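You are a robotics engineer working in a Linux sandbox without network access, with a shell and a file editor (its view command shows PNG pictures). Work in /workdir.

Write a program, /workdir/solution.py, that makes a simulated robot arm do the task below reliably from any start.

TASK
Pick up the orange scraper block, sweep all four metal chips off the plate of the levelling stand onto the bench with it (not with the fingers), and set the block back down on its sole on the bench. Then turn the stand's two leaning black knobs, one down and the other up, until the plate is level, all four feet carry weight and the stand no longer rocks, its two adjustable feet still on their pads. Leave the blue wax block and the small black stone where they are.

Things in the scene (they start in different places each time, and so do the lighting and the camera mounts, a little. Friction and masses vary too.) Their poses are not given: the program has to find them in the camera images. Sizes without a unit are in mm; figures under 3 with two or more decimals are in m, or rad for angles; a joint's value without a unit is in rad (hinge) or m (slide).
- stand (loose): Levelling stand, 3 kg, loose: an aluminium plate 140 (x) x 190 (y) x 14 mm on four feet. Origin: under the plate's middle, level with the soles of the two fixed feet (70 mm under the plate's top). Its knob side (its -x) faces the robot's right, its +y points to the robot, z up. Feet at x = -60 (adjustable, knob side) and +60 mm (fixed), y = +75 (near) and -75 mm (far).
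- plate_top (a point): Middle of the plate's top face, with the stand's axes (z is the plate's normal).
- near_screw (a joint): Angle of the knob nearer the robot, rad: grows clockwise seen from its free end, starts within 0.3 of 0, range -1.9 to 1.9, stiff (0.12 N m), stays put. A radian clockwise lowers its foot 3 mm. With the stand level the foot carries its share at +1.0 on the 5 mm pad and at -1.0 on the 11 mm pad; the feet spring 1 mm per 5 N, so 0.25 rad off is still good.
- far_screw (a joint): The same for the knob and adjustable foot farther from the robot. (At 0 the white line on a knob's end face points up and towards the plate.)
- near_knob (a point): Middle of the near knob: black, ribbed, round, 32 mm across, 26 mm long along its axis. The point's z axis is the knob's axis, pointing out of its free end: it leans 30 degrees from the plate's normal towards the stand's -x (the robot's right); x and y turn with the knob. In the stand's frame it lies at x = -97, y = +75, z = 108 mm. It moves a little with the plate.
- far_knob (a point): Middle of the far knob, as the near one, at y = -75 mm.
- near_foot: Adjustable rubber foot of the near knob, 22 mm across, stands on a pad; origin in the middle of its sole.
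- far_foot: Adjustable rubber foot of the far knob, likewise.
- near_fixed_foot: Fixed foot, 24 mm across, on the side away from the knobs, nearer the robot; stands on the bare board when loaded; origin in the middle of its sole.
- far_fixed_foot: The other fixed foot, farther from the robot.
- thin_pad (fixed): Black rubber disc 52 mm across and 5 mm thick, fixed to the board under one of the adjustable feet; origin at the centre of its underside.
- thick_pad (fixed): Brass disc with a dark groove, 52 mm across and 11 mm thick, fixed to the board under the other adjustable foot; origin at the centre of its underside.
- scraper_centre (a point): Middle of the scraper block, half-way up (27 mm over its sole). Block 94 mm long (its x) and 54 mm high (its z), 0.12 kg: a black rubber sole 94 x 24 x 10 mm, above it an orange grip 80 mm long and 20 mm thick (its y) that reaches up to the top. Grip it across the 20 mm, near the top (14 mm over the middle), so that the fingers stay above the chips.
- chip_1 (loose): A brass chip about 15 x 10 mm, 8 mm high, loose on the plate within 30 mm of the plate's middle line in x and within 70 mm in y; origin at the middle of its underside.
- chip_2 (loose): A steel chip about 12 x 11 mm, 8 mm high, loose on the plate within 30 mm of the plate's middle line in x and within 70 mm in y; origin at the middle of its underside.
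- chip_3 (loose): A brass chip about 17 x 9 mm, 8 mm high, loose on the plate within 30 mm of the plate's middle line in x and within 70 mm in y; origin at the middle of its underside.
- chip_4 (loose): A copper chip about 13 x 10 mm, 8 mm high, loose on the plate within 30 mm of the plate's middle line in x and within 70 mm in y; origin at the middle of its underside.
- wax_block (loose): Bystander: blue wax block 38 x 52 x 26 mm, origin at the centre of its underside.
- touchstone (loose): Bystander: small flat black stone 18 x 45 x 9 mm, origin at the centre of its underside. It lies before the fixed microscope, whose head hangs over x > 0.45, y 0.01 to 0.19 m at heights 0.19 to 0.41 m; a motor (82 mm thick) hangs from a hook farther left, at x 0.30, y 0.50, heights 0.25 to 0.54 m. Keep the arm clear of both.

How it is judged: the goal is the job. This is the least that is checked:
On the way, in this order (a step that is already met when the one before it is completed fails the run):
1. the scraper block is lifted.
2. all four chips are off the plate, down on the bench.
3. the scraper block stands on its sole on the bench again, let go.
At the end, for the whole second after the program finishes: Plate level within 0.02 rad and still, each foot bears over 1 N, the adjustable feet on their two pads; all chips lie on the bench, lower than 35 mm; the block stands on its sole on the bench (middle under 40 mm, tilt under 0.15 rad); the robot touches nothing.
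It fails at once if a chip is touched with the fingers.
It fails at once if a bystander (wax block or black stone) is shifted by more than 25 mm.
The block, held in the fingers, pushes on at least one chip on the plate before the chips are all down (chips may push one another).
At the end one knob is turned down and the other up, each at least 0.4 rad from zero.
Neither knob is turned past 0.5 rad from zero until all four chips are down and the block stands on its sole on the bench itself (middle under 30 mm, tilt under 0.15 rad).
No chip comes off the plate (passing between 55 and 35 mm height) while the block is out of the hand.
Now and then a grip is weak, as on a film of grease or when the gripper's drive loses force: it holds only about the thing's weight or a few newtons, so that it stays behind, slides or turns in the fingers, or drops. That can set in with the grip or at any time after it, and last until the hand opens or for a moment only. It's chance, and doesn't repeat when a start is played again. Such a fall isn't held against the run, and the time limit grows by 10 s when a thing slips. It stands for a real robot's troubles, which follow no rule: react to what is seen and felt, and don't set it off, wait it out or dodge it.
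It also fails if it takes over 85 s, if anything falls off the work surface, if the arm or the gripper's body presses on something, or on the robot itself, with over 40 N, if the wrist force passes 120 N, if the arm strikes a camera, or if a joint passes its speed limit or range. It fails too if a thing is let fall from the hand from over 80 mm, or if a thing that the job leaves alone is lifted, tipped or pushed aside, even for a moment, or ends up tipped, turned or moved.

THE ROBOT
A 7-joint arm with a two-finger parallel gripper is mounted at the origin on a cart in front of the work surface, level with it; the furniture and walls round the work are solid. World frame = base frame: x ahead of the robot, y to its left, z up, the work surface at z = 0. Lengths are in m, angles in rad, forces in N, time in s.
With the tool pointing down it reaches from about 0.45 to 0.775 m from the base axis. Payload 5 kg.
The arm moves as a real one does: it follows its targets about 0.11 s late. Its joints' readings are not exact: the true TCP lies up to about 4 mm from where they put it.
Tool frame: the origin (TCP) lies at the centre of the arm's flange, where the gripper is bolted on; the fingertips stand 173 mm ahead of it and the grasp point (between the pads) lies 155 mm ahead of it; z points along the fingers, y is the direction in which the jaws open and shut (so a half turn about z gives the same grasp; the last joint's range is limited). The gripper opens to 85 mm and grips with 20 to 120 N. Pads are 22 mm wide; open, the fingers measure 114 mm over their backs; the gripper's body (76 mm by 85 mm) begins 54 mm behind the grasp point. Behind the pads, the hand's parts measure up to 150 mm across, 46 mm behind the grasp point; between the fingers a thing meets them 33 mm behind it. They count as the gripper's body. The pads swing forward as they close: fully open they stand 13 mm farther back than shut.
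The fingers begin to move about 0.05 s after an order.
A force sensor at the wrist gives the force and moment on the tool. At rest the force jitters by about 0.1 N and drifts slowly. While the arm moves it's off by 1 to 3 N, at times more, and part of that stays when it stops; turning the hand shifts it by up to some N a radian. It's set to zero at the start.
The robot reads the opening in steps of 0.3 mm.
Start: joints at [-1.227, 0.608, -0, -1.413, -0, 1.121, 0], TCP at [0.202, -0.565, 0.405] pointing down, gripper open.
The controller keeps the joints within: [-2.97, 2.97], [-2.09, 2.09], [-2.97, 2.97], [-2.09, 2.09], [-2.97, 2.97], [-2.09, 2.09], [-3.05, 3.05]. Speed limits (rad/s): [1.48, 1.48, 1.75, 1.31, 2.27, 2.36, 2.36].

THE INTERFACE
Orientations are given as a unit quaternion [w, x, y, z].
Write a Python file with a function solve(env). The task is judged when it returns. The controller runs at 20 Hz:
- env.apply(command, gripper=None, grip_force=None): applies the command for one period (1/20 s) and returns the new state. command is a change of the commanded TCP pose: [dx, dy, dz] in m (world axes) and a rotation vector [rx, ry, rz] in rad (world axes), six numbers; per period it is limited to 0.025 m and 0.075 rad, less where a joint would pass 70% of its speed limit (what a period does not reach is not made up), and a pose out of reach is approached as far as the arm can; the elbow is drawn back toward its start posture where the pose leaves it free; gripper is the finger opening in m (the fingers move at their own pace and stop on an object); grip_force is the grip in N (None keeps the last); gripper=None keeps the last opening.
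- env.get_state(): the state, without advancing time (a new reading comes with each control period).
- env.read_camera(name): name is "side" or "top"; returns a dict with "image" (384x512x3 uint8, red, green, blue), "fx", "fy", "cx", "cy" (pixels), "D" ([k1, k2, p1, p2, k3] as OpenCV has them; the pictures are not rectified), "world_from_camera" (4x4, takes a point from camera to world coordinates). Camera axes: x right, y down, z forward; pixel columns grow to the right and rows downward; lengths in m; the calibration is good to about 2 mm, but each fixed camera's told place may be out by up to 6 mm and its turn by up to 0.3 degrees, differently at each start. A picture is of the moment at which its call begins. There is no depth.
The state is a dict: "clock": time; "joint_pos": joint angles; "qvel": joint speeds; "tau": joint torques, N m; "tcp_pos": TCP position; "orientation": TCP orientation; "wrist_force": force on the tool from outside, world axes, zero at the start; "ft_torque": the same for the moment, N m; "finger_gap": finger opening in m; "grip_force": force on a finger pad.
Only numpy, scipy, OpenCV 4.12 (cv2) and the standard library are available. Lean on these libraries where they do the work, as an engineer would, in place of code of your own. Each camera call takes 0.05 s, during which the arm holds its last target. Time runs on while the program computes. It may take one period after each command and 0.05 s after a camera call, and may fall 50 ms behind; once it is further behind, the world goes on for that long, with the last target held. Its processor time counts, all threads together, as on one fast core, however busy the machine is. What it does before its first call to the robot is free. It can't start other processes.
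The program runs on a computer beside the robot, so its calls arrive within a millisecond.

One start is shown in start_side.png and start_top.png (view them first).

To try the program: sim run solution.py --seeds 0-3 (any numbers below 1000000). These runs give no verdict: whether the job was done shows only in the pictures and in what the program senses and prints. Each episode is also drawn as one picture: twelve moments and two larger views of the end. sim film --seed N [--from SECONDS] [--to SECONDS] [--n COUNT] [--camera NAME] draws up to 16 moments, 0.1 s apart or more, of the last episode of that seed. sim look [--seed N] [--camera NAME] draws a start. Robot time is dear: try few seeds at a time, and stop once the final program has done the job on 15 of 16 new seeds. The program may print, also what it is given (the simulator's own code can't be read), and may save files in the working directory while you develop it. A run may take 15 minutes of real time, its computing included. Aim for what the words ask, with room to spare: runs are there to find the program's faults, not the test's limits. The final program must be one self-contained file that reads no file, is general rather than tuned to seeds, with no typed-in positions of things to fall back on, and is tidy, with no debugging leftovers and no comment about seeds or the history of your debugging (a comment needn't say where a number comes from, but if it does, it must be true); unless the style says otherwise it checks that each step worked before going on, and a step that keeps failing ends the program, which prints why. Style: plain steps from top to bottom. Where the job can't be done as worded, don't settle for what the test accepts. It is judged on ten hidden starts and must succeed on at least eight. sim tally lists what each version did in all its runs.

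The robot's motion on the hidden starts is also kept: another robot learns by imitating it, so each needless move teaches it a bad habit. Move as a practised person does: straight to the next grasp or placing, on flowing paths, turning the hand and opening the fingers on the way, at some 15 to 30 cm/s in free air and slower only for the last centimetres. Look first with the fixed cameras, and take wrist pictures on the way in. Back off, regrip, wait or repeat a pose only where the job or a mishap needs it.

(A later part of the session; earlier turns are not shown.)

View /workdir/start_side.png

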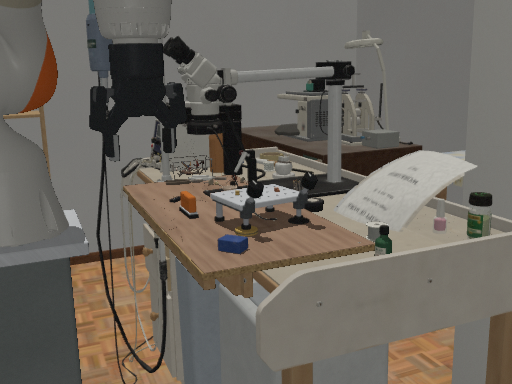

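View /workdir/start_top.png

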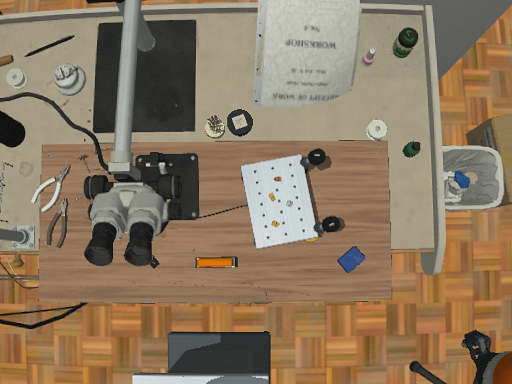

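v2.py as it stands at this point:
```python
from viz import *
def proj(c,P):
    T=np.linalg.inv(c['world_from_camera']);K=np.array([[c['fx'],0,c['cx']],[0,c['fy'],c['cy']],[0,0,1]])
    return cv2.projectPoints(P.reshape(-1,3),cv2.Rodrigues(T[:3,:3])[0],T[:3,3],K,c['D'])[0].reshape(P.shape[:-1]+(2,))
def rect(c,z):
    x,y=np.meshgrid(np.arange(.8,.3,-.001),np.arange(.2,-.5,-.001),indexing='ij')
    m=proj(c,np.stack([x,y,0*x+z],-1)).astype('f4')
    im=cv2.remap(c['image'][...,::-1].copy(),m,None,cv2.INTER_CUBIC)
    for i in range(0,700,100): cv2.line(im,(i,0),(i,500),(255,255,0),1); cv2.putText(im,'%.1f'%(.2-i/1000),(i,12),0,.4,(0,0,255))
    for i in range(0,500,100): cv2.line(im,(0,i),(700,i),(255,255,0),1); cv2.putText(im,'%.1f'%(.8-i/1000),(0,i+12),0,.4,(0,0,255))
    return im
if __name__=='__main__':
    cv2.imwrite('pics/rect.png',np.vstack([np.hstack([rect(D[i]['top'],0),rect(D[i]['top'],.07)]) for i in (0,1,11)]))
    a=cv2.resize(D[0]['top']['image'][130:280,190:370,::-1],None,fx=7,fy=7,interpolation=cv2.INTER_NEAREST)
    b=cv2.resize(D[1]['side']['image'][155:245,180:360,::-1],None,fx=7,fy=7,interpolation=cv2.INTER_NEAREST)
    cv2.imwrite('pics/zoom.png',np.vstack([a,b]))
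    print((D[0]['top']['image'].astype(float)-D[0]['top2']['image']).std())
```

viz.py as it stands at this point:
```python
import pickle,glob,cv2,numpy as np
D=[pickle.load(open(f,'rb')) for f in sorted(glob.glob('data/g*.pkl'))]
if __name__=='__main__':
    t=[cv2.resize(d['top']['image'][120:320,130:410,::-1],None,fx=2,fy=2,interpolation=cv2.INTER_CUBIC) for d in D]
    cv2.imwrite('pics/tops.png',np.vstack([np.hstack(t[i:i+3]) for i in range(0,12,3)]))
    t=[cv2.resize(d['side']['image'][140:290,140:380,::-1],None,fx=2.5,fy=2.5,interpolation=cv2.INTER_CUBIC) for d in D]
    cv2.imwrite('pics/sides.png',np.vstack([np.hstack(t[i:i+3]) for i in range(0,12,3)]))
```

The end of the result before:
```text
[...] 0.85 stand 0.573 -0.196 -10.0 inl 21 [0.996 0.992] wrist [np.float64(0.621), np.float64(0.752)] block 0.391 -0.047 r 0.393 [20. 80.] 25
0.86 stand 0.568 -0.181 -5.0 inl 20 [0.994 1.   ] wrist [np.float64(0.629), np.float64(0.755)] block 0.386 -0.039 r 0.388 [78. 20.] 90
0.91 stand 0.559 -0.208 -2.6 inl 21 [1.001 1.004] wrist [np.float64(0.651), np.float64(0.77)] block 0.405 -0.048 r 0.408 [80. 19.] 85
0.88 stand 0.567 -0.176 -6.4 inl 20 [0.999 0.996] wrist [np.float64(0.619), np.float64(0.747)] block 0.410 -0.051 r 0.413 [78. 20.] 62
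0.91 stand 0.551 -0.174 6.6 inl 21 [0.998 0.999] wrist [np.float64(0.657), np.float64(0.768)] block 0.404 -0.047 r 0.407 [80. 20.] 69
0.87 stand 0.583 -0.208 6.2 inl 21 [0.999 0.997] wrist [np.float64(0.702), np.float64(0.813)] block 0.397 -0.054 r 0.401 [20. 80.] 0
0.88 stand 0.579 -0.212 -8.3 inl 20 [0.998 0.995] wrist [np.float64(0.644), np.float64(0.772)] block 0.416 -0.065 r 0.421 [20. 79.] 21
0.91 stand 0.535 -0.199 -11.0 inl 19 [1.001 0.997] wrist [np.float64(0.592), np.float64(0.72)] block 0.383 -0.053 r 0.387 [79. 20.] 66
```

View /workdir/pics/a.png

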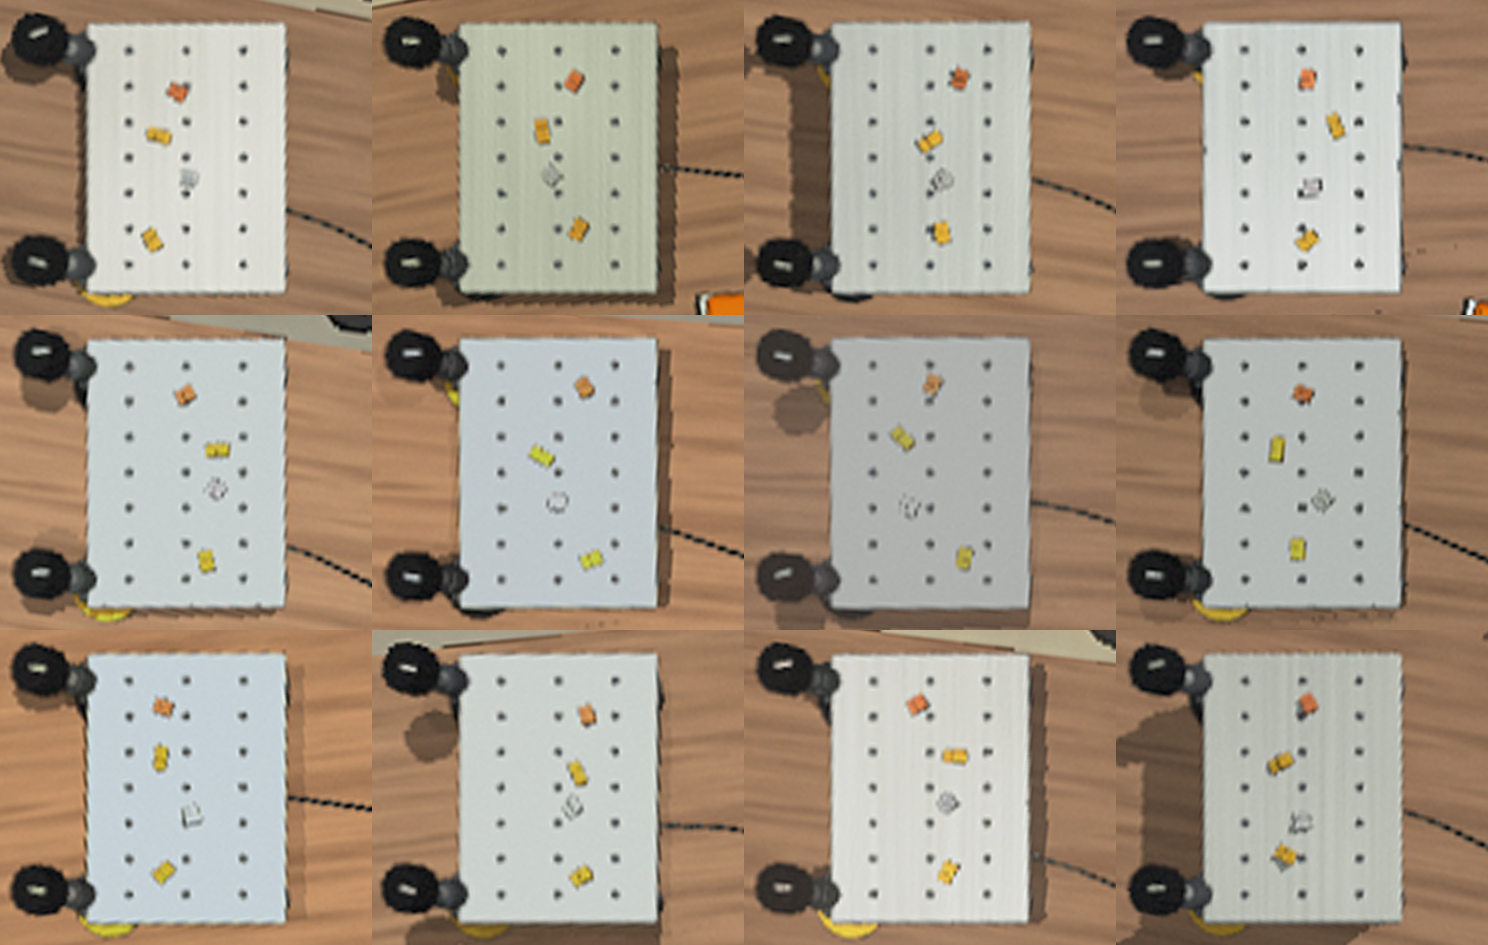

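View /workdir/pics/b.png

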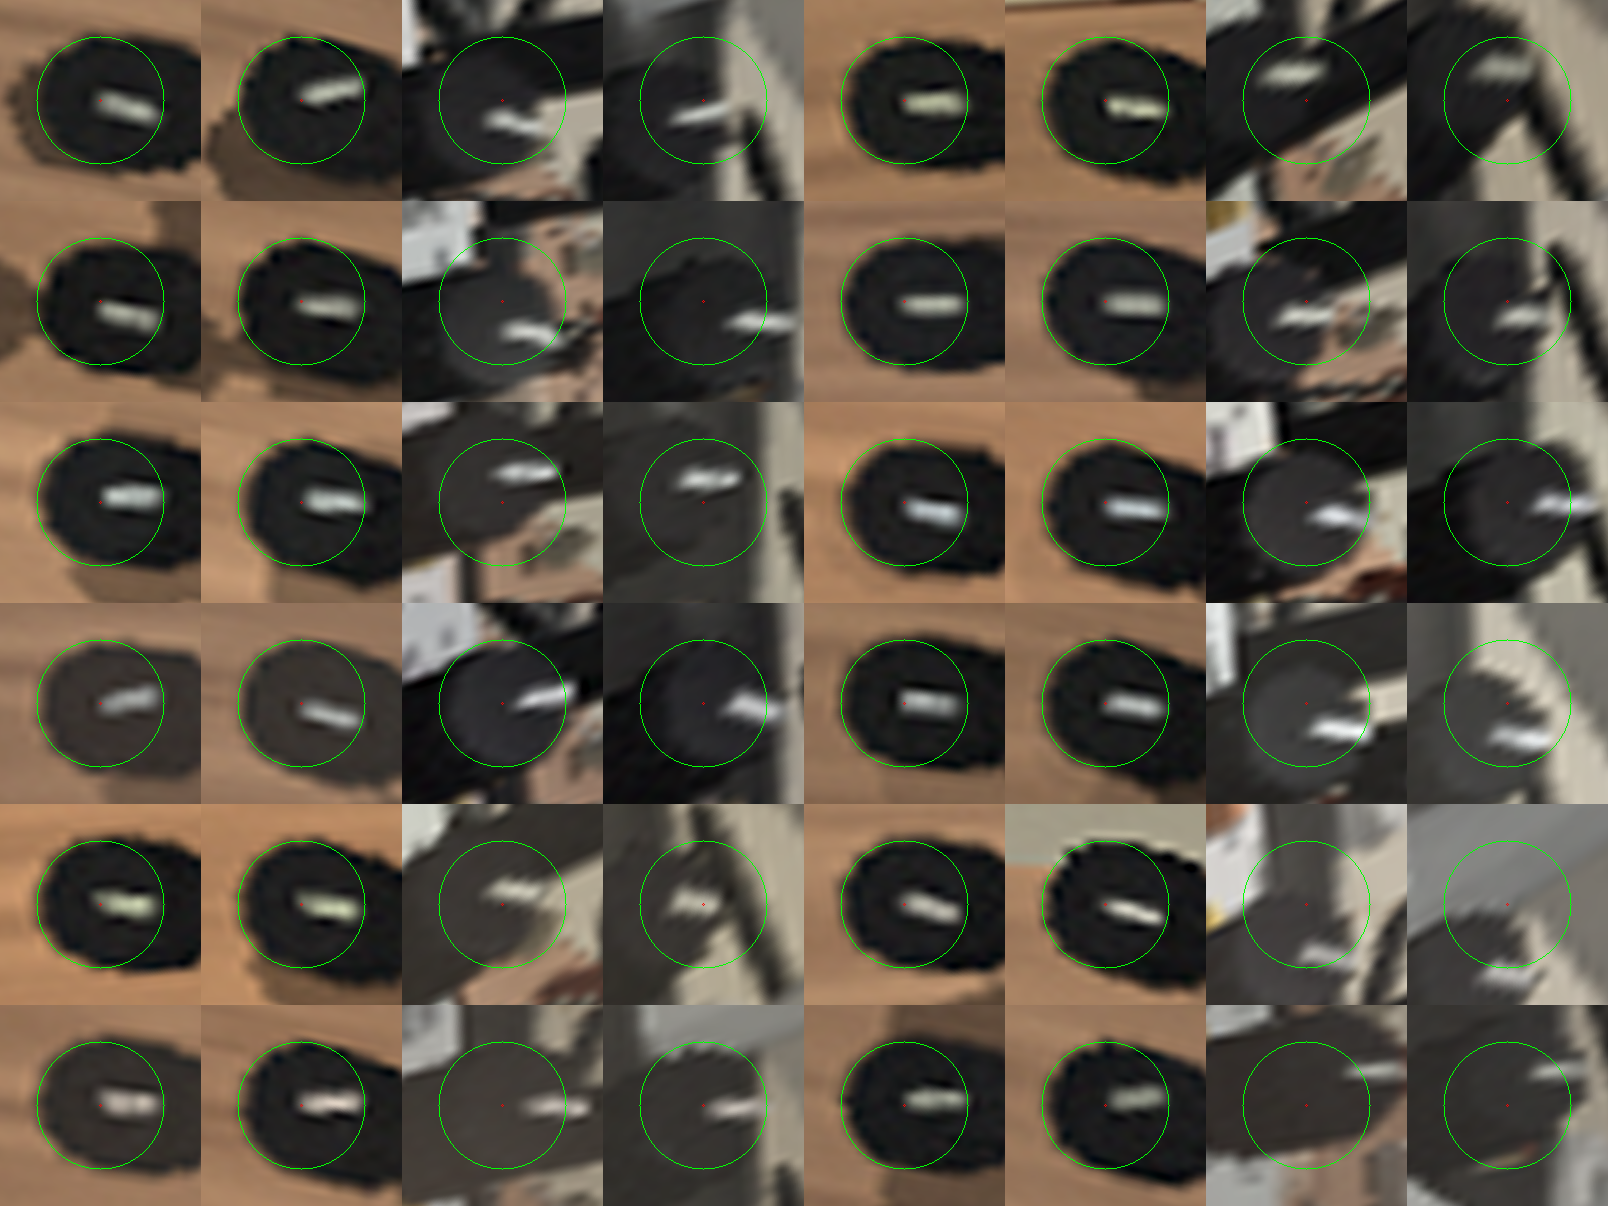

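```bash
cd /workdir; cat > p2.py <<'E'
from v2 import *
o=[]
for d in D:
    r=[]
    for n,sl in(('top',np.s_[130:320,140:400]),('side',np.s_[110:300,130:390])):
        f=d[n]['image'][sl].astype('f4');s=(f[...,0]-f[...,2])/(f[...,0]+15)
        v=np.zeros(f.shape,'u1');v[:]=(f*.4)
        for t,c in((.5,(0,0,255)),(.56,(0,200,200)),(.62,(0,255,0)),(.7,(255,255,255))): v[s>t]=c
        r.append(v)
    o.append(np.hstack(r))
cv2.imwrite('pics/a.png',np.vstack([np.hstack(o[i:i+3]) for i in range(0,12,3)])[...,::-1])
E
python3 p2.py
```

View /workdir/pics/a.png

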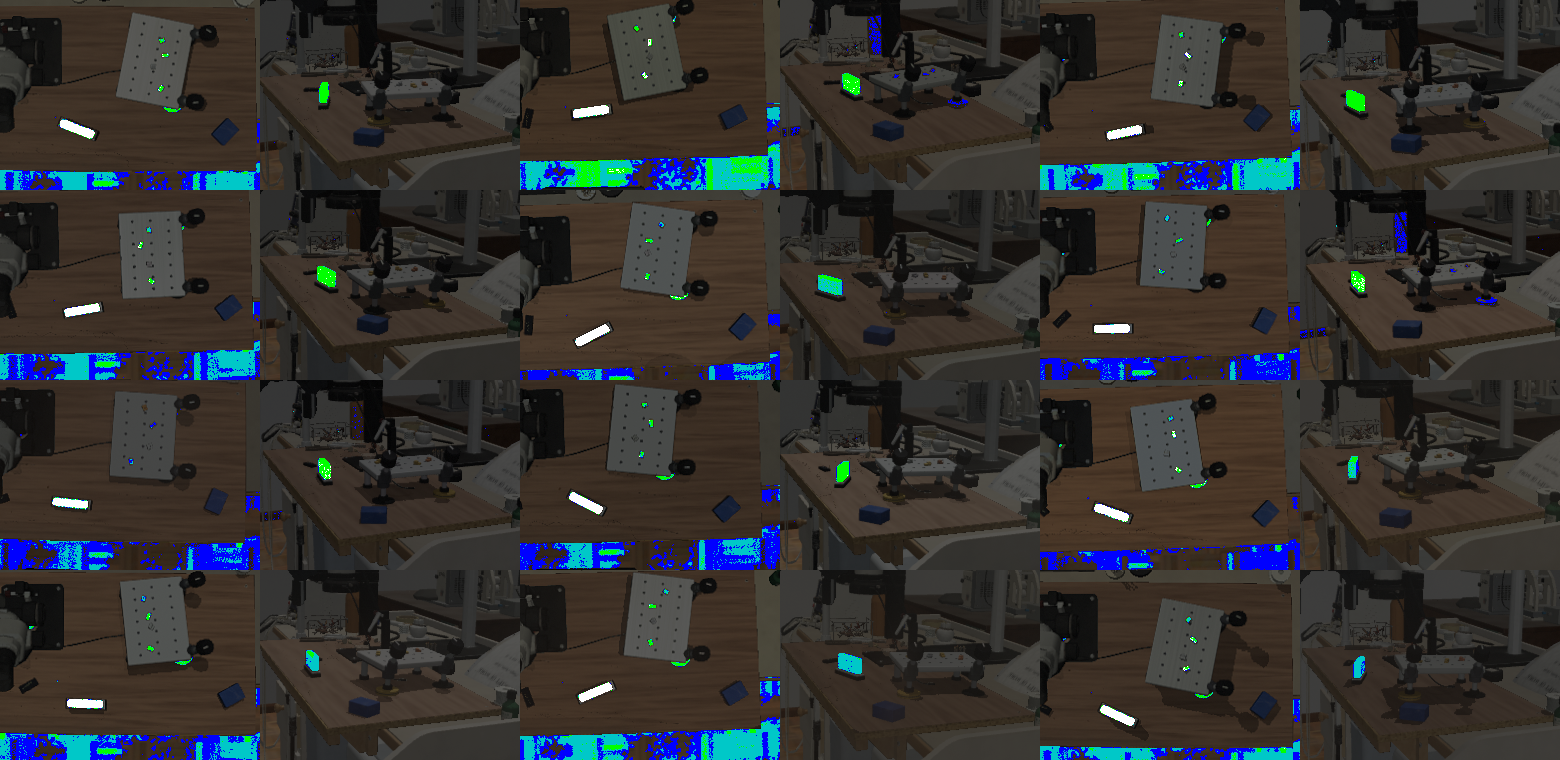

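```bash
cd /workdir; cat > solution.py <<'E'
"""Sweep the chips off the levelling stand with the scraper block, then level the stand.

Poses are 4x4 matrices in the frame of the top camera's calibration. Arm.offset is the
running estimate of how far the arm's own coordinates lie from that frame.
"""
import cv2
import numpy as np
from scipy.interpolate import BSpline
from scipy.optimize import least_squares
from scipy.spatial.transform import Rotation

cv2.setNumThreads(1)

# Arm and hand
DT = 0.05
GRASP_AHEAD = 0.155                  # flange to grasp point
WRIST_BEHIND = 0.281                 # grasp point back to the wrist's centre
SHOULDER = np.array([0, 0, 0.36])
UPPER_ARM, FOREARM = 0.42, 0.40
REACH_MIN, REACH_MAX = 0.425, 0.797  # shoulder to wrist, clear of the elbow's limits
WRIST_Y_MAX = -0.085                 # keeps the wrist clear of the microscope

# Stand, in its own frame
PLATE_Z = 0.070
PLATE_HALF = np.array([0.070, 0.095])
HOLES = np.array([(x, 0.025 * i) for x in (-0.04, 0, 0.04) for i in range(-3, 4)])
SIDES = {"near": 0.075, "far": -0.075}
FOOT_X = -0.060
PLATE_SLOPE = 0.02                   # rise towards the thick pad before levelling
KNOB_WIDTH = 0.032

# Scraper block, origin in the middle of its sole
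GRIP_Z = 0.041
BLOCK_TOP = 0.054
SOLE_HALF = np.array([0.047, 0.012])
EDGE_RADIUS = 0.003
ORANGE_CORE = np.array([(x, y, z) for x in (-0.037, 0.037) for y in (-0.007, 0.007)
                        for z in (0.017, 0.051)])

TRIES = 4


class Failed(Exception):
    """The job cannot go on."""


class Slipped(Exception):
    """The block is no longer where it should be in the hand."""


# ---------------------------------------------------------------- geometry

def shift(x=0.0, y=0.0, z=0.0):
    pose = np.eye(4)
    pose[:3, 3] = x, y, z
    return pose


def turn(axis, angle):
    pose = np.eye(4)
    pose[:3, :3] = Rotation.from_euler(axis, angle).as_matrix()
    return pose


def transform(pose, points):
    return np.asarray(points) @ pose[:3, :3].T + pose[:3, 3]


def rotation_between(start, end):
    return Rotation.from_matrix(end[:3, :3] @ start[:3, :3].T).as_rotvec()


def yaw_of(pose):
    return np.arctan2(pose[1, 0], pose[0, 0])


def wrist_of(hand):
    return hand[..., :3, 3] - WRIST_BEHIND * hand[..., :3, 2]


def reach_of(hand):
    return np.linalg.norm(wrist_of(hand) - SHOULDER, axis=-1)


def knob_frame(stand, side):
    return stand @ shift(-0.097, SIDES[side], 0.108) @ turn("y", -np.pi / 6)


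DOWN = turn("x", np.pi)
inv = np.linalg.inv


# ---------------------------------------------------------------- vision

class View:
    """One picture with its calibration; `aim` is a correction in the camera's own frame."""

    def __init__(self, shot, aim=np.eye(4)):
        self.image = shot["image"]
        self.pose = shot["world_from_camera"] @ aim
        self.focal = np.array([shot["fx"], shot["fy"]])
        self.centre = np.array([shot["cx"], shot["cy"]])
        self.matrix = np.array([[shot["fx"], 0, shot["cx"]], [0, shot["fy"], shot["cy"]], [0, 0, 1]])
        self.distortion = np.asarray(shot["D"], float)

    def project(self, points):
        local = transform(inv(self.pose), points).reshape(-1, 3)
        pixels = cv2.projectPoints(local, np.zeros(3), np.zeros(3), self.matrix, self.distortion)[0]
        return pixels.reshape(np.shape(points)[:-1] + (2,))

    def patch(self, plane, half, step):
        """The picture resampled on the xy plane of a pose, and the x, y of each sample."""
        nx, ny = (np.asarray(half) / step).round().astype(int)
        x, y = np.meshgrid(np.arange(-nx, nx + 1) * step, np.arange(-ny, ny + 1) * step)
        to_camera = (inv(self.pose) @ plane)[:3, [0, 1, 3]]
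        from_index = to_camera @ [[step, 0, -nx * step], [0, step, -ny * step], [0, 0, 1]]
        maps = cv2.initUndistortRectifyMap(self.matrix, self.distortion, inv(from_index), np.eye(3),
                                           x.shape[::-1], cv2.CV_32FC1)
        return cv2.remap(self.image, *maps, cv2.INTER_CUBIC).astype(np.float32), x, y


def workspace(z):
    """Plane at height z, and half-size, of the area in front of the robot that is searched."""
    return shift(0.55, -0.10, z), (0.28, 0.42)


def find_stand(top):
    """Match the plate's bright rectangle, then refine on its grid of holes."""
    plane, half = workspace(PLATE_Z)
    step, size = 0.004, 33
    picture, x, y = top.patch(plane, half, step)
    whiteness = picture.min(axis=2)
    u, v = np.meshgrid(*[np.arange(-size, size + 1) * step] * 2)
    best, stand = 0.0, None
    for yaw in np.radians(np.arange(54, 127, 3)):
        outside = np.maximum(abs(u * np.cos(yaw) + v * np.sin(yaw)) - PLATE_HALF[0],
                             abs(v * np.cos(yaw) - u * np.sin(yaw)) - PLATE_HALF[1])
        template = np.clip(0.5 - outside / step, 0, 1).astype(np.float32)
        _, score, _, (col, row) = cv2.minMaxLoc(cv2.matchTemplate(whiteness, template, cv2.TM_CCOEFF_NORMED))
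        if score > best:
            at = row + size, col + size
            best, stand = score, shift(*transform(plane, [x[at], y[at], 0])[:2]) @ turn("z", yaw)
    if best < 0.5:
        raise Failed("the stand is not to be seen")
    return refine_stand(top, refine_stand(top, stand))


def refine_stand(top, stand):
    picture, x, y = top.patch(stand @ shift(z=PLATE_Z), (0.055, 0.09), 0.001)
    bright = cv2.GaussianBlur(picture.max(axis=2), (0, 0), 1)
    model, seen = [], []
    for hole in HOLES:
        near = np.hypot(x - hole[0], y - hole[1]) < 0.008
        dark = np.clip(0.85 * np.median(bright[near]) - bright[near], 0, None)
        if dark.sum() > 0:
            model.append(hole)
            seen.append([np.average(x[near], weights=dark), np.average(y[near], weights=dark)])
    if len(seen) >= 8:
        fit, good = cv2.estimateAffinePartial2D(np.array(model) * 1e3, np.array(seen) * 1e3,
                                                ransacReprojThreshold=1.0)
        if good.sum() >= 8:
            return stand @ shift(*fit[:, 2] / 1e3) @ turn("z", yaw_of(fit))
    raise Failed("the holes in the plate are not to be seen")


def find_chips(top, stand):
    """Plate coordinates of all samples that are darker or more coloured than the bare plate."""
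    picture, x, y = top.patch(stand @ shift(z=PLATE_Z), PLATE_HALF - 0.004, 0.001)
    whiteness = picture.min(axis=2)
    bare = cv2.medianBlur(whiteness.clip(0, 255).astype(np.uint8), 31).astype(np.float32)
    marked = abs(whiteness - bare) > 0.10 * bare
    for hole in HOLES:
        marked &= np.hypot(x - hole[0], y - hole[1]) > 0.0048
    for knob_y in SIDES.values():
        marked &= np.hypot(x + 0.072, y - knob_y) > 0.021
    marked &= cv2.boxFilter(marked.astype(np.float32), -1, (11, 11), normalize=False) >= 14
    return np.column_stack([x[marked], y[marked]])


def find_thick_pad(side, stand):
    """Name of the adjustable foot that stands on the brass pad."""
    yellow = {}
    for name, foot_y in SIDES.items():
        picture, x, y = side.patch(stand @ shift(FOOT_X, foot_y, 0.008), (0.026, 0.026), 0.002)
        yellow[name] = np.percentile((picture[..., 1] - picture[..., 2])[np.hypot(x, y) < 0.022], 60)
    thin, thick = sorted(yellow, key=yellow.get)
    if yellow[thick] < yellow[thin] + 10:
        raise Failed("the two pads cannot be told apart")
    return thick


def knob_angle(top, stand, side):
    """Clockwise angle of a knob, from the white line on its end face."""
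    picture, x, y = top.patch(knob_frame(stand, side) @ shift(z=0.013), (0.019, 0.019), 0.0005)
    white = picture.min(axis=2)
    white -= cv2.morphologyEx(white, cv2.MORPH_OPEN, np.ones((17, 17), np.uint8))
    inner = white * (np.hypot(x, y) < 0.011)
    peak = np.unravel_index(inner.argmax(), inner.shape)
    if white[peak] < 30:
        raise Failed(f"the line on the {side} knob is not to be seen")
    labels = cv2.connectedComponents((white > 0.3 * white[peak]).astype(np.uint8))[1]
    line = (labels == labels[peak]) & (np.hypot(x, y) < 0.017)
    points, weight = np.array([x[line], y[line]]), white[line] - 0.3 * white[peak]
    middle = np.average(points, axis=1, weights=weight)
    along = np.linalg.eigh(np.cov(points, aweights=weight))[1][:, 1]
    along *= np.sign(along @ middle)
    return -np.arctan2(along[1], along[0])


def orangeness(picture):
    return (picture[..., 0] - picture[..., 2]) / (picture[..., 0] + 15)


def orange_outline(view, block, margin):
    """Hull, in pixels, of the orange within `margin` pixels of the expected block, or None."""
    zoom = 3
    corners = view.project(transform(block, ORANGE_CORE))
    low = np.maximum(corners.min(axis=0) - margin, 0).astype(int)
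    high = (corners.max(axis=0) + margin).astype(int)
    crop = view.image[low[1]:high[1], low[0]:high[0]].astype(np.float32)
    score = orangeness(cv2.resize(crop, None, fx=zoom, fy=zoom))
    peak = np.sort(score, axis=None)[-50 * zoom ** 2]
    if peak < 0.5:
        return None
    mask = cv2.morphologyEx((score > 0.8 * peak).astype(np.uint8), cv2.MORPH_OPEN, np.ones((5, 5), np.uint8))
    count, labels, stats, _ = cv2.connectedComponentsWithStats(mask)
    if count < 2:
        return None
    area = stats[1:, cv2.CC_STAT_AREA]
    rows, cols = np.nonzero(np.isin(labels, 1 + np.flatnonzero(area > 0.25 * area.max())))
    hull = cv2.convexHull(np.column_stack([cols, rows]))[:, 0]
    return (hull + 0.5) / zoom - 0.5 + low


COMPASS = np.array([f(np.arange(24) * np.pi / 12) for f in (np.cos, np.sin)])


def outline_error(view, outline, block):
    """How far, in pixels, the outline stands out beyond the block's in each compass direction."""
    rim = EDGE_RADIUS * view.focal[0] / np.linalg.norm(block[:3, 3] - view.pose[:3, 3])
    corners = view.project(transform(block, ORANGE_CORE))
    error = (outline @ COMPASS).max(axis=0) - (corners @ COMPASS).max(axis=0) - rim
    return error - np.clip(np.median(error), -0.5, 0.5)


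def fit(error, count):
    """Robust least squares over `count` small parameters; returns them and the rms error."""
    result = least_squares(error, np.zeros(count), loss="soft_l1", f_scale=0.5, ftol=1e-3, max_nfev=20)
    return result.x, np.sqrt(np.mean(result.fun ** 2))


def find_block(top):
    """Pose of the block standing on the bench, its x axis towards the robot's right."""
    plane, half = workspace(BLOCK_TOP)
    picture, x, y = top.patch(plane, half, 0.002)
    score = orangeness(picture)
    mask = (score > 0.85 * np.sort(score, axis=None)[-100]).astype(np.uint8)
    labels, stats = cv2.connectedComponentsWithStats(mask)[1:3]
    blob = labels == 1 + stats[1:, cv2.CC_STAT_AREA].argmax()
    points = np.array([x[blob], y[blob]])
    along = np.linalg.eigh(np.cov(points))[1][:, 1]
    along *= -np.sign(along[1])
    guess = shift(*(plane[:2, 3] + points.mean(axis=1))) @ turn("z", np.arctan2(along[1], along[0]))
    outline = orange_outline(top, guess, 6)

    def pose(p):
        return guess @ shift(p[0], p[1]) @ turn("z", p[2])
    p, rms = fit(lambda p: outline_error(top, outline, pose(p)), 3)
    print("block rms", rms)
    return pose(p)


def align_side_camera(shot, block):
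    """The small turn that makes the side camera see the block where the top camera does."""
    outline = orange_outline(View(shot), block, 14)
    if outline is None:
        raise Failed("the side camera does not see the block")
    p, rms = fit(lambda p: outline_error(View(shot, turn("xy", p)), outline, block), 2)
    print("side rms", rms, p)
    return turn("xy", p)


# ---------------------------------------------------------------- motion

class Arm:
    """Moves the hand's frame (tool axes, origin at the grasp point) along smooth paths."""

    def __init__(self, env):
        self.env = env
        self.state = env.get_state()
        self.offset = np.zeros(3)
        self.doubt = np.diag([0.005, 0.005, 0.002]) ** 2
        self.command = self.flange()
        self.opening = 0.085

    def flange(self):
        pose = shift(*self.state["tcp_pos"])
        pose[:3, :3] = Rotation.from_quat(self.state["orientation"], scalar_first=True).as_matrix()
        return pose

    def hand(self):
        return shift(*-self.offset) @ self.flange() @ shift(z=GRASP_AHEAD)

    def target(self):
        return shift(*-self.offset) @ self.command @ shift(z=GRASP_AHEAD)

    def force(self):
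        return np.array(self.state["wrist_force"])

    def learn_offset(self, direction, error, noise):
        """Kalman update: the arm had to go `error` farther along `direction` than expected."""
        self.doubt += 0.001 ** 2 * np.eye(3)
        gain = self.doubt @ direction / (direction @ self.doubt @ direction + noise ** 2)
        self.offset = self.offset + gain * error
        self.doubt -= np.outer(gain, direction @ self.doubt)

    def step(self, hand, opening=None, grip_force=None):
        goal = shift(*self.offset) @ hand @ shift(z=-GRASP_AHEAD)
        change = np.r_[goal[:3, 3] - self.command[:3, 3], rotation_between(self.command, goal)]
        if opening is not None:
            self.opening = float(opening)
        self.state = self.env.apply(change, gripper=self.opening, grip_force=grip_force)
        self.command = goal

    def hold(self, seconds, opening=None, grip_force=None):
        for _ in range(round(seconds / DT)):
            self.step(self.target(), opening, grip_force)

    def path(self, poses, speed=0.27, ease=(0.35, 0.6)):
        """One pose per period on a spline from the present target, guided by `poses`, to their last."""
        poses = [self.target()] + list(poses)
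        points = np.array([np.r_[pose[:3, 3], rotation_between(poses[0], pose)] for pose in poses])
        degree = min(2, len(points) - 1)
        inner = np.linspace(0, 1, len(points) - degree + 1)
        spline = BSpline(np.r_[[0] * degree, inner, [1] * degree], points, degree)

        def at(progress):
            values = spline(progress)
            result = np.tile(np.eye(4), (len(values), 1, 1))
            result[:, :3, :3] = Rotation.from_rotvec(values[:, 3:]).as_matrix() @ poses[0][:3, :3]
            result[:, :3, 3] = values[:, :3]
            return result

        grid = np.linspace(0, 1, 150)
        moves = np.diff(spline(grid), axis=0)
        cosine = (reach_of(at(grid)) ** 2 - UPPER_ARM ** 2 - FOREARM ** 2) / (2 * UPPER_ARM * FOREARM)
        elbow = np.arccos(cosine.clip(-1, 1))
        needs = [np.linalg.norm(moves[:, :3], axis=1) / speed,
                 np.linalg.norm(moves[:, 3:], axis=1) / 1.0, abs(np.diff(elbow)) / 0.7]
        time = np.r_[0, np.cumsum(np.linalg.norm(needs, 4, axis=0) + 1e-9)]
        rise, fall = (np.sin(np.linspace(0, np.pi / 2, round(t / DT) + 2)[1:-1]) ** 2 for t in ease)
        cruise = max(0, int(np.ceil(time[-1] / DT - rise.sum() - fall.sum())))
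        pace = np.cumsum(np.r_[rise, np.ones(cruise), fall[::-1]])
        return at(np.interp(pace / pace[-1] * time[-1], time, grid))

    def move(self, poses, opening=None, watch=None, **timing):
        """Follow a path, bringing the fingers to `opening` on the way; `watch` runs each period."""
        path = self.path(poses, **timing)
        widths = np.linspace(self.opening, self.opening if opening is None else opening, len(path))
        for pose, width in zip(path, widths):
            self.step(pose, width)
            if watch:
                watch()
            if np.linalg.norm(self.force()) > 35:
                raise Failed("the hand ran into something")


# ---------------------------------------------------------------- the job

def hand_on_block(block):
    """Grip on the block, as (hand in the block's frame, roll about the block's length).

    The block stands too near the base for an upright hand, so the hand leans along the block
    and, if that is not enough, rolls outwards; the block lines up as the jaws close.
    """
    options = []
    for lean in np.radians(np.arange(6, 21, 2)):
        grip = shift(z=GRIP_Z) @ turn("y", lean) @ DOWN
        for roll in np.radians(np.arange(0, 15)):
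            hand = rolled(block, roll) @ grip
            if reach_of(hand) > REACH_MIN and wrist_of(hand)[1] < WRIST_Y_MAX:
                options.append((lean ** 2 + 6 * roll ** 2, grip, roll))
                break
    if not options:
        raise Failed("the block is out of reach")
    return min(options, key=lambda option: option[0])[1:]


def rolled(block, roll):
    """The block tipped outwards over the edge of its sole."""
    return block @ shift(y=SOLE_HALF[1]) @ turn("x", -roll) @ shift(y=-SOLE_HALF[1])


def solve(env):
    arm = Arm(env)
    top, side_shot = View(env.read_camera("top")), env.read_camera("side")
    stand = find_stand(top)
    block = find_block(top)
    aim = align_side_camera(side_shot, block)
    thick = find_thick_pad(View(side_shot, aim), stand)
    chips = find_chips(top, stand)
    angles = {name: knob_angle(top, stand, name) for name in SIDES}
    told = side_shot["world_from_camera"]
    seen = transform(told @ inv(aim) @ inv(told), block[:3, 3])
    arm.offset[0] = (seen - block[:3, 3])[0] / 2
    print(thick, angles, arm.offset, chips.min(0), chips.max(0))

    grip, roll = hand_on_block(block)
    hand = rolled(block, roll) @ grip
    print("lean, roll", np.degrees([np.arcsin(grip[0, 2]), roll]))
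    over = hand @ shift(z=-0.11)
    via = (arm.target() + over) / 2
    via = shift(*(via[:3, 3] * [1.12, 1.12, 1] + [0, 0, 0.01]))
    via[:3, :3] = Rotation.from_rotvec(0.6 * rotation_between(arm.target(), over)).as_matrix() @ arm.target()[:3, :3]
    arm.move([via, over, hand], opening=0.055)
    arm.hold(0.1)
    arm.hold(0.6, 0.0, 60)
    env.read_camera("side")

    slope = PLATE_SLOPE * np.sign(SIDES[thick])
    plate = stand @ shift(z=PLATE_Z) @ turn("x", slope)

    def on_plate(y, z):
        return plate @ shift(0, y, z) @ turn("z", np.pi) @ grip
    start = max(chips[:, 1].min() - 0.012, -0.086) - SOLE_HALF[1]
    shots = []

    def look():
        sole = arm.hand() @ inv(grip)
        if not shots and sole[2, 3] > 0.05:
            shots.append(1)
            view = View(env.read_camera("side"), aim)
            outline = orange_outline(view, sole, 14)
            p, rms = fit(lambda p: outline_error(view, outline, sole @ shift(0, p[0], p[1]) @ turn("y", p[2])), 3)
            print("in hand", p, rms)
            shots.append((sole[:3, 1], p))
    arm.move([hand @ shift(z=-0.125), on_plate(0.02, 0.035), on_plate(start, 0.035), on_plate(start, 0.010)], watch=look)
    arm.learn_offset(shots[1][0], -shots[1][1][1 - 1], 0.001)
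    arm.move([on_plate(start, 0.008)])
    env.read_camera("side")
    base = arm.force()
    z = 0.008
    while (arm.force() - base)[2] < 2.5 and z > -0.012:
        z -= 0.0006
        arm.step(on_plate(start, z))
    touch = (inv(plate) @ arm.hand() @ inv(grip))[2, 3]
    print("touch", touch, z)
    z = touch + 0.003
    arm.move([on_plate(start, z)], ease=(0.05, 0.1))
    arm.move([on_plate(0.095, z)], speed=0.12)
    env.read_camera("side"), env.read_camera("top")
    rest = shift(*block[:3, 3]) @ turn("z", np.radians(-65))
    roll = next(r for r in np.radians(np.arange(15)) if reach_of(rolled(rest, r) @ grip) > REACH_MIN)
    hand = rolled(rest, roll) @ grip
    arm.move([shift(z=0.09) @ hand, shift(z=0.006) @ hand])
    base = arm.force()
    z = 0.006
    while (arm.force() - base)[2] < 2.5 and z > -0.012:
        z -= 0.0008
        arm.step(shift(z=z) @ hand)
    print("down", z, roll)
    arm.hold(0.4, 0.055)
    via = [arm.target() @ shift(z=-0.14)]

    for name in SIDES:
        knob = knob_frame(stand, name)
        change = (-1.0 if name == thick else 1.0) - angles[name]

        def on_knob(spin, out, tilt):
            return knob @ turn("z", spin - np.pi / 2) @ shift(z=0.007) @ turn("y", -tilt) @ DOWN @ shift(z=-out)
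        tilt = next(t for t in np.radians(np.arange(20)) if
                    max(reach_of(on_knob(s * change / 2, 0.04, t)) for s in (-1, 1)) < REACH_MAX)
        arm.move(via + [on_knob(change / 2, 0.075, tilt), on_knob(change / 2, 0, tilt)], opening=0.06)
        arm.hold(0.1)
        t2 = View(env.read_camera("top")); env.read_camera("side")
        base = arm.force()
        jaw = arm.hand()[:3, 1]
        while abs((arm.force() - base) @ jaw) < 1.5 and arm.opening > 0.028:
            arm.step(arm.target(), arm.opening - 0.0015, 30)
        error = np.sign((arm.force() - base) @ jaw) * max(arm.state["finger_gap"] - KNOB_WIDTH, 0) / 2
        print(name, "tilt", tilt, "jaw error", error, arm.state["clock"])
        arm.learn_offset(jaw, error, 0.0005)
        arm.move([on_knob(change / 2, 0, tilt)], opening=0.03, ease=(0.1, 0.2))
        arm.hold(0.3, 0.0, 40)
        for pose in arm.path([on_knob(-change / 2, 0, tilt)], ease=(0.3, 0.3)):
            arm.step(pose)
        arm.hold(0.2)
        arm.hold(0.35, 0.06)
        via = [arm.target() @ shift(z=-0.07)]
    arm.move(via + [shift(-0.06, -0.06, 0.02) @ via[0]])
    top = View(env.read_camera("top")); env.read_camera("side")
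    stand2 = refine_stand(top, stand)
    print("stand moved", (inv(stand) @ stand2)[:2, 3], "chips", len(find_chips(top, stand2)), {n: knob_angle(top, stand2, n) for n in SIDES})
E
cat > logtail.py <<'E'

_solve=solve
def solve(env):
    import pickle,time,os,traceback
    L=dict(steps=[],shots=[])
    class W:
        def get_state(s): return env.get_state()
        def apply(s,c,gripper=None,grip_force=None):
            st=env.apply(c,gripper=gripper,grip_force=grip_force); L['steps'].append((np.array(c),gripper,grip_force,st)); return st
        def read_camera(s,n):
            st=env.get_state(); r=env.read_camera(n); L['shots'].append((n,st,r)); return r
    L['s0']=env.get_state()
    try: _solve(W())
    except Exception: print(traceback.format_exc())
    import zlib
    k='%08x'%zlib.crc32(L['shots'][0][2]['world_from_camera'].tobytes())
    f='logs/%d_%s.pkl'%(time.time(),k[:4]); os.makedirs('logs',exist_ok=True); print('log',f)
    pickle.dump(L,open(f,'wb'))
E
cat > t1.py <<'E'
from viz import *
from solution import *
import time
for d in D:
    t=time.process_time()
    top=View(d['top']);st=find_stand(top);b=find_block(top);aim=align_side_camera(d['side'],b)
    ch=find_chips(top,st);g,r=hand_on_block(b)
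    print(find_thick_pad(View(d['side'],aim),st),[round(knob_angle(top,st,n),2) for n in SIDES],[round(knob_angle(View(d['top2']),st,n),2) for n in SIDES],len(ch),ch.min(0),ch.max(0),np.degrees([np.arcsin(g[0,2]),r]).round(),round(time.process_time()-t,3))
E
python3 t1.py
```

```text
block rms 0.5941862970759941
side rms 0.2626390224751188 [0.00184668 0.00279748]
near [np.float64(-0.28), np.float64(0.2)] [np.float64(-0.29), np.float64(0.2)] 747 [-0.032 -0.053] [0.009 0.067] [-10.   3.] 0.064
block rms 0.5609280122730057
side rms 0.22551929429755002 [ 0.00362659 -0.00775366]
far [np.float64(-0.01), np.float64(-0.12)] [np.float64(0.01), np.float64(-0.12)] 746 [-0.019 -0.062] [0.022 0.059] [-10.   0.] 0.057
block rms 0.561988087934767
side rms 0.2930410362598566 [-0.00221916  0.00394862]
far [np.float64(-0.23), np.float64(-0.07)] [np.float64(-0.23), np.float64(-0.06)] 832 [-0.011 -0.064] [0.029 0.062] [-8.  2.] 0.057
block rms 0.4765768608158512
side rms 0.48662713950654235 [ 0.00342751 -0.00111864]
far [np.float64(0.01), np.float64(-0.05)] [np.float64(0.01), np.float64(-0.05)] 716 [-0.006 -0.063] [0.031 0.067] [-6.  0.] 0.052
block rms 0.6172620279054251
side rms 0.28589285049806706 [ 0.00116221 -0.00276115]
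near [np.float64(0.0), np.float64(-0.06)] [np.float64(0.01), np.float64(-0.05)] 688 [-0.009 -0.062] [0.031 0.071] [-10.   1.] 0.051
block rms 0.47185209962692876
side rms 0.37835543522065457 [-0.00257839  0.00257664]
far [np.float64(-0.17), np.float64(-0.1)] [np.float64(-0.17), np.float64(-0.09)] 660 [-0.021 -0.068] [0.033 0.069] [-10.   5.] 0.056
block rms 0.6264906686974563
side rms 0.4675671797064433 [-0.00216032 -0.00151205]
far [np.float64(0.19), np.float64(-0.25)] [np.float64(0.2), np.float64(-0.24)] 719 [-0.029 -0.07 ] [0.031 0.07 ] [-8.  3.] 0.053
block rms 0.6107720932526347
side rms 0.3174643067440771 [-5.32714562e-05  4.74640833e-03]
near [np.float64(-0.13), np.float64(-0.14)] [np.float64(-0.13), np.float64(-0.15)] 724 [-0.024 -0.062] [0.023 0.063] [-6.  4.] 0.057
block rms 0.57071657654201
side rms 0.14503101267531746 [ 0.0024802  -0.00315312]
near [np.float64(-0.12), np.float64(-0.14)] [np.float64(-0.11), np.float64(-0.15)] 690 [-0.025 -0.064] [0.012 0.068] [-8.  5.] 0.057
block rms 0.5310650089502308
side rms 0.34211063226653654 [0.00077251 0.00906611]
near [np.float64(-0.28), np.float64(-0.27)] [np.float64(-0.28), np.float64(-0.27)] 783 [ 0.003 -0.059] [0.027 0.071] [-10.   3.] 0.058
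block rms 0.6935642573290232
side rms 0.21949600539434297 [-0.00293455  0.00202839]
near [np.float64(-0.06), np.float64(0.03)] [np.float64(-0.06), np.float64(0.04)] 829 [-0.017 -0.067] [0.027 0.068] [-6.  0.] 0.056
block rms 0.635211700233941
side rms 0.25943318678140187 [-0.00386202 -0.00424114]
near [np.float64(0.01), np.float64(0.12)] [np.float64(0.02), np.float64(0.11)] 833 [-0.025 -0.067] [0.012 0.059] [-6.  8.] 0.054
```

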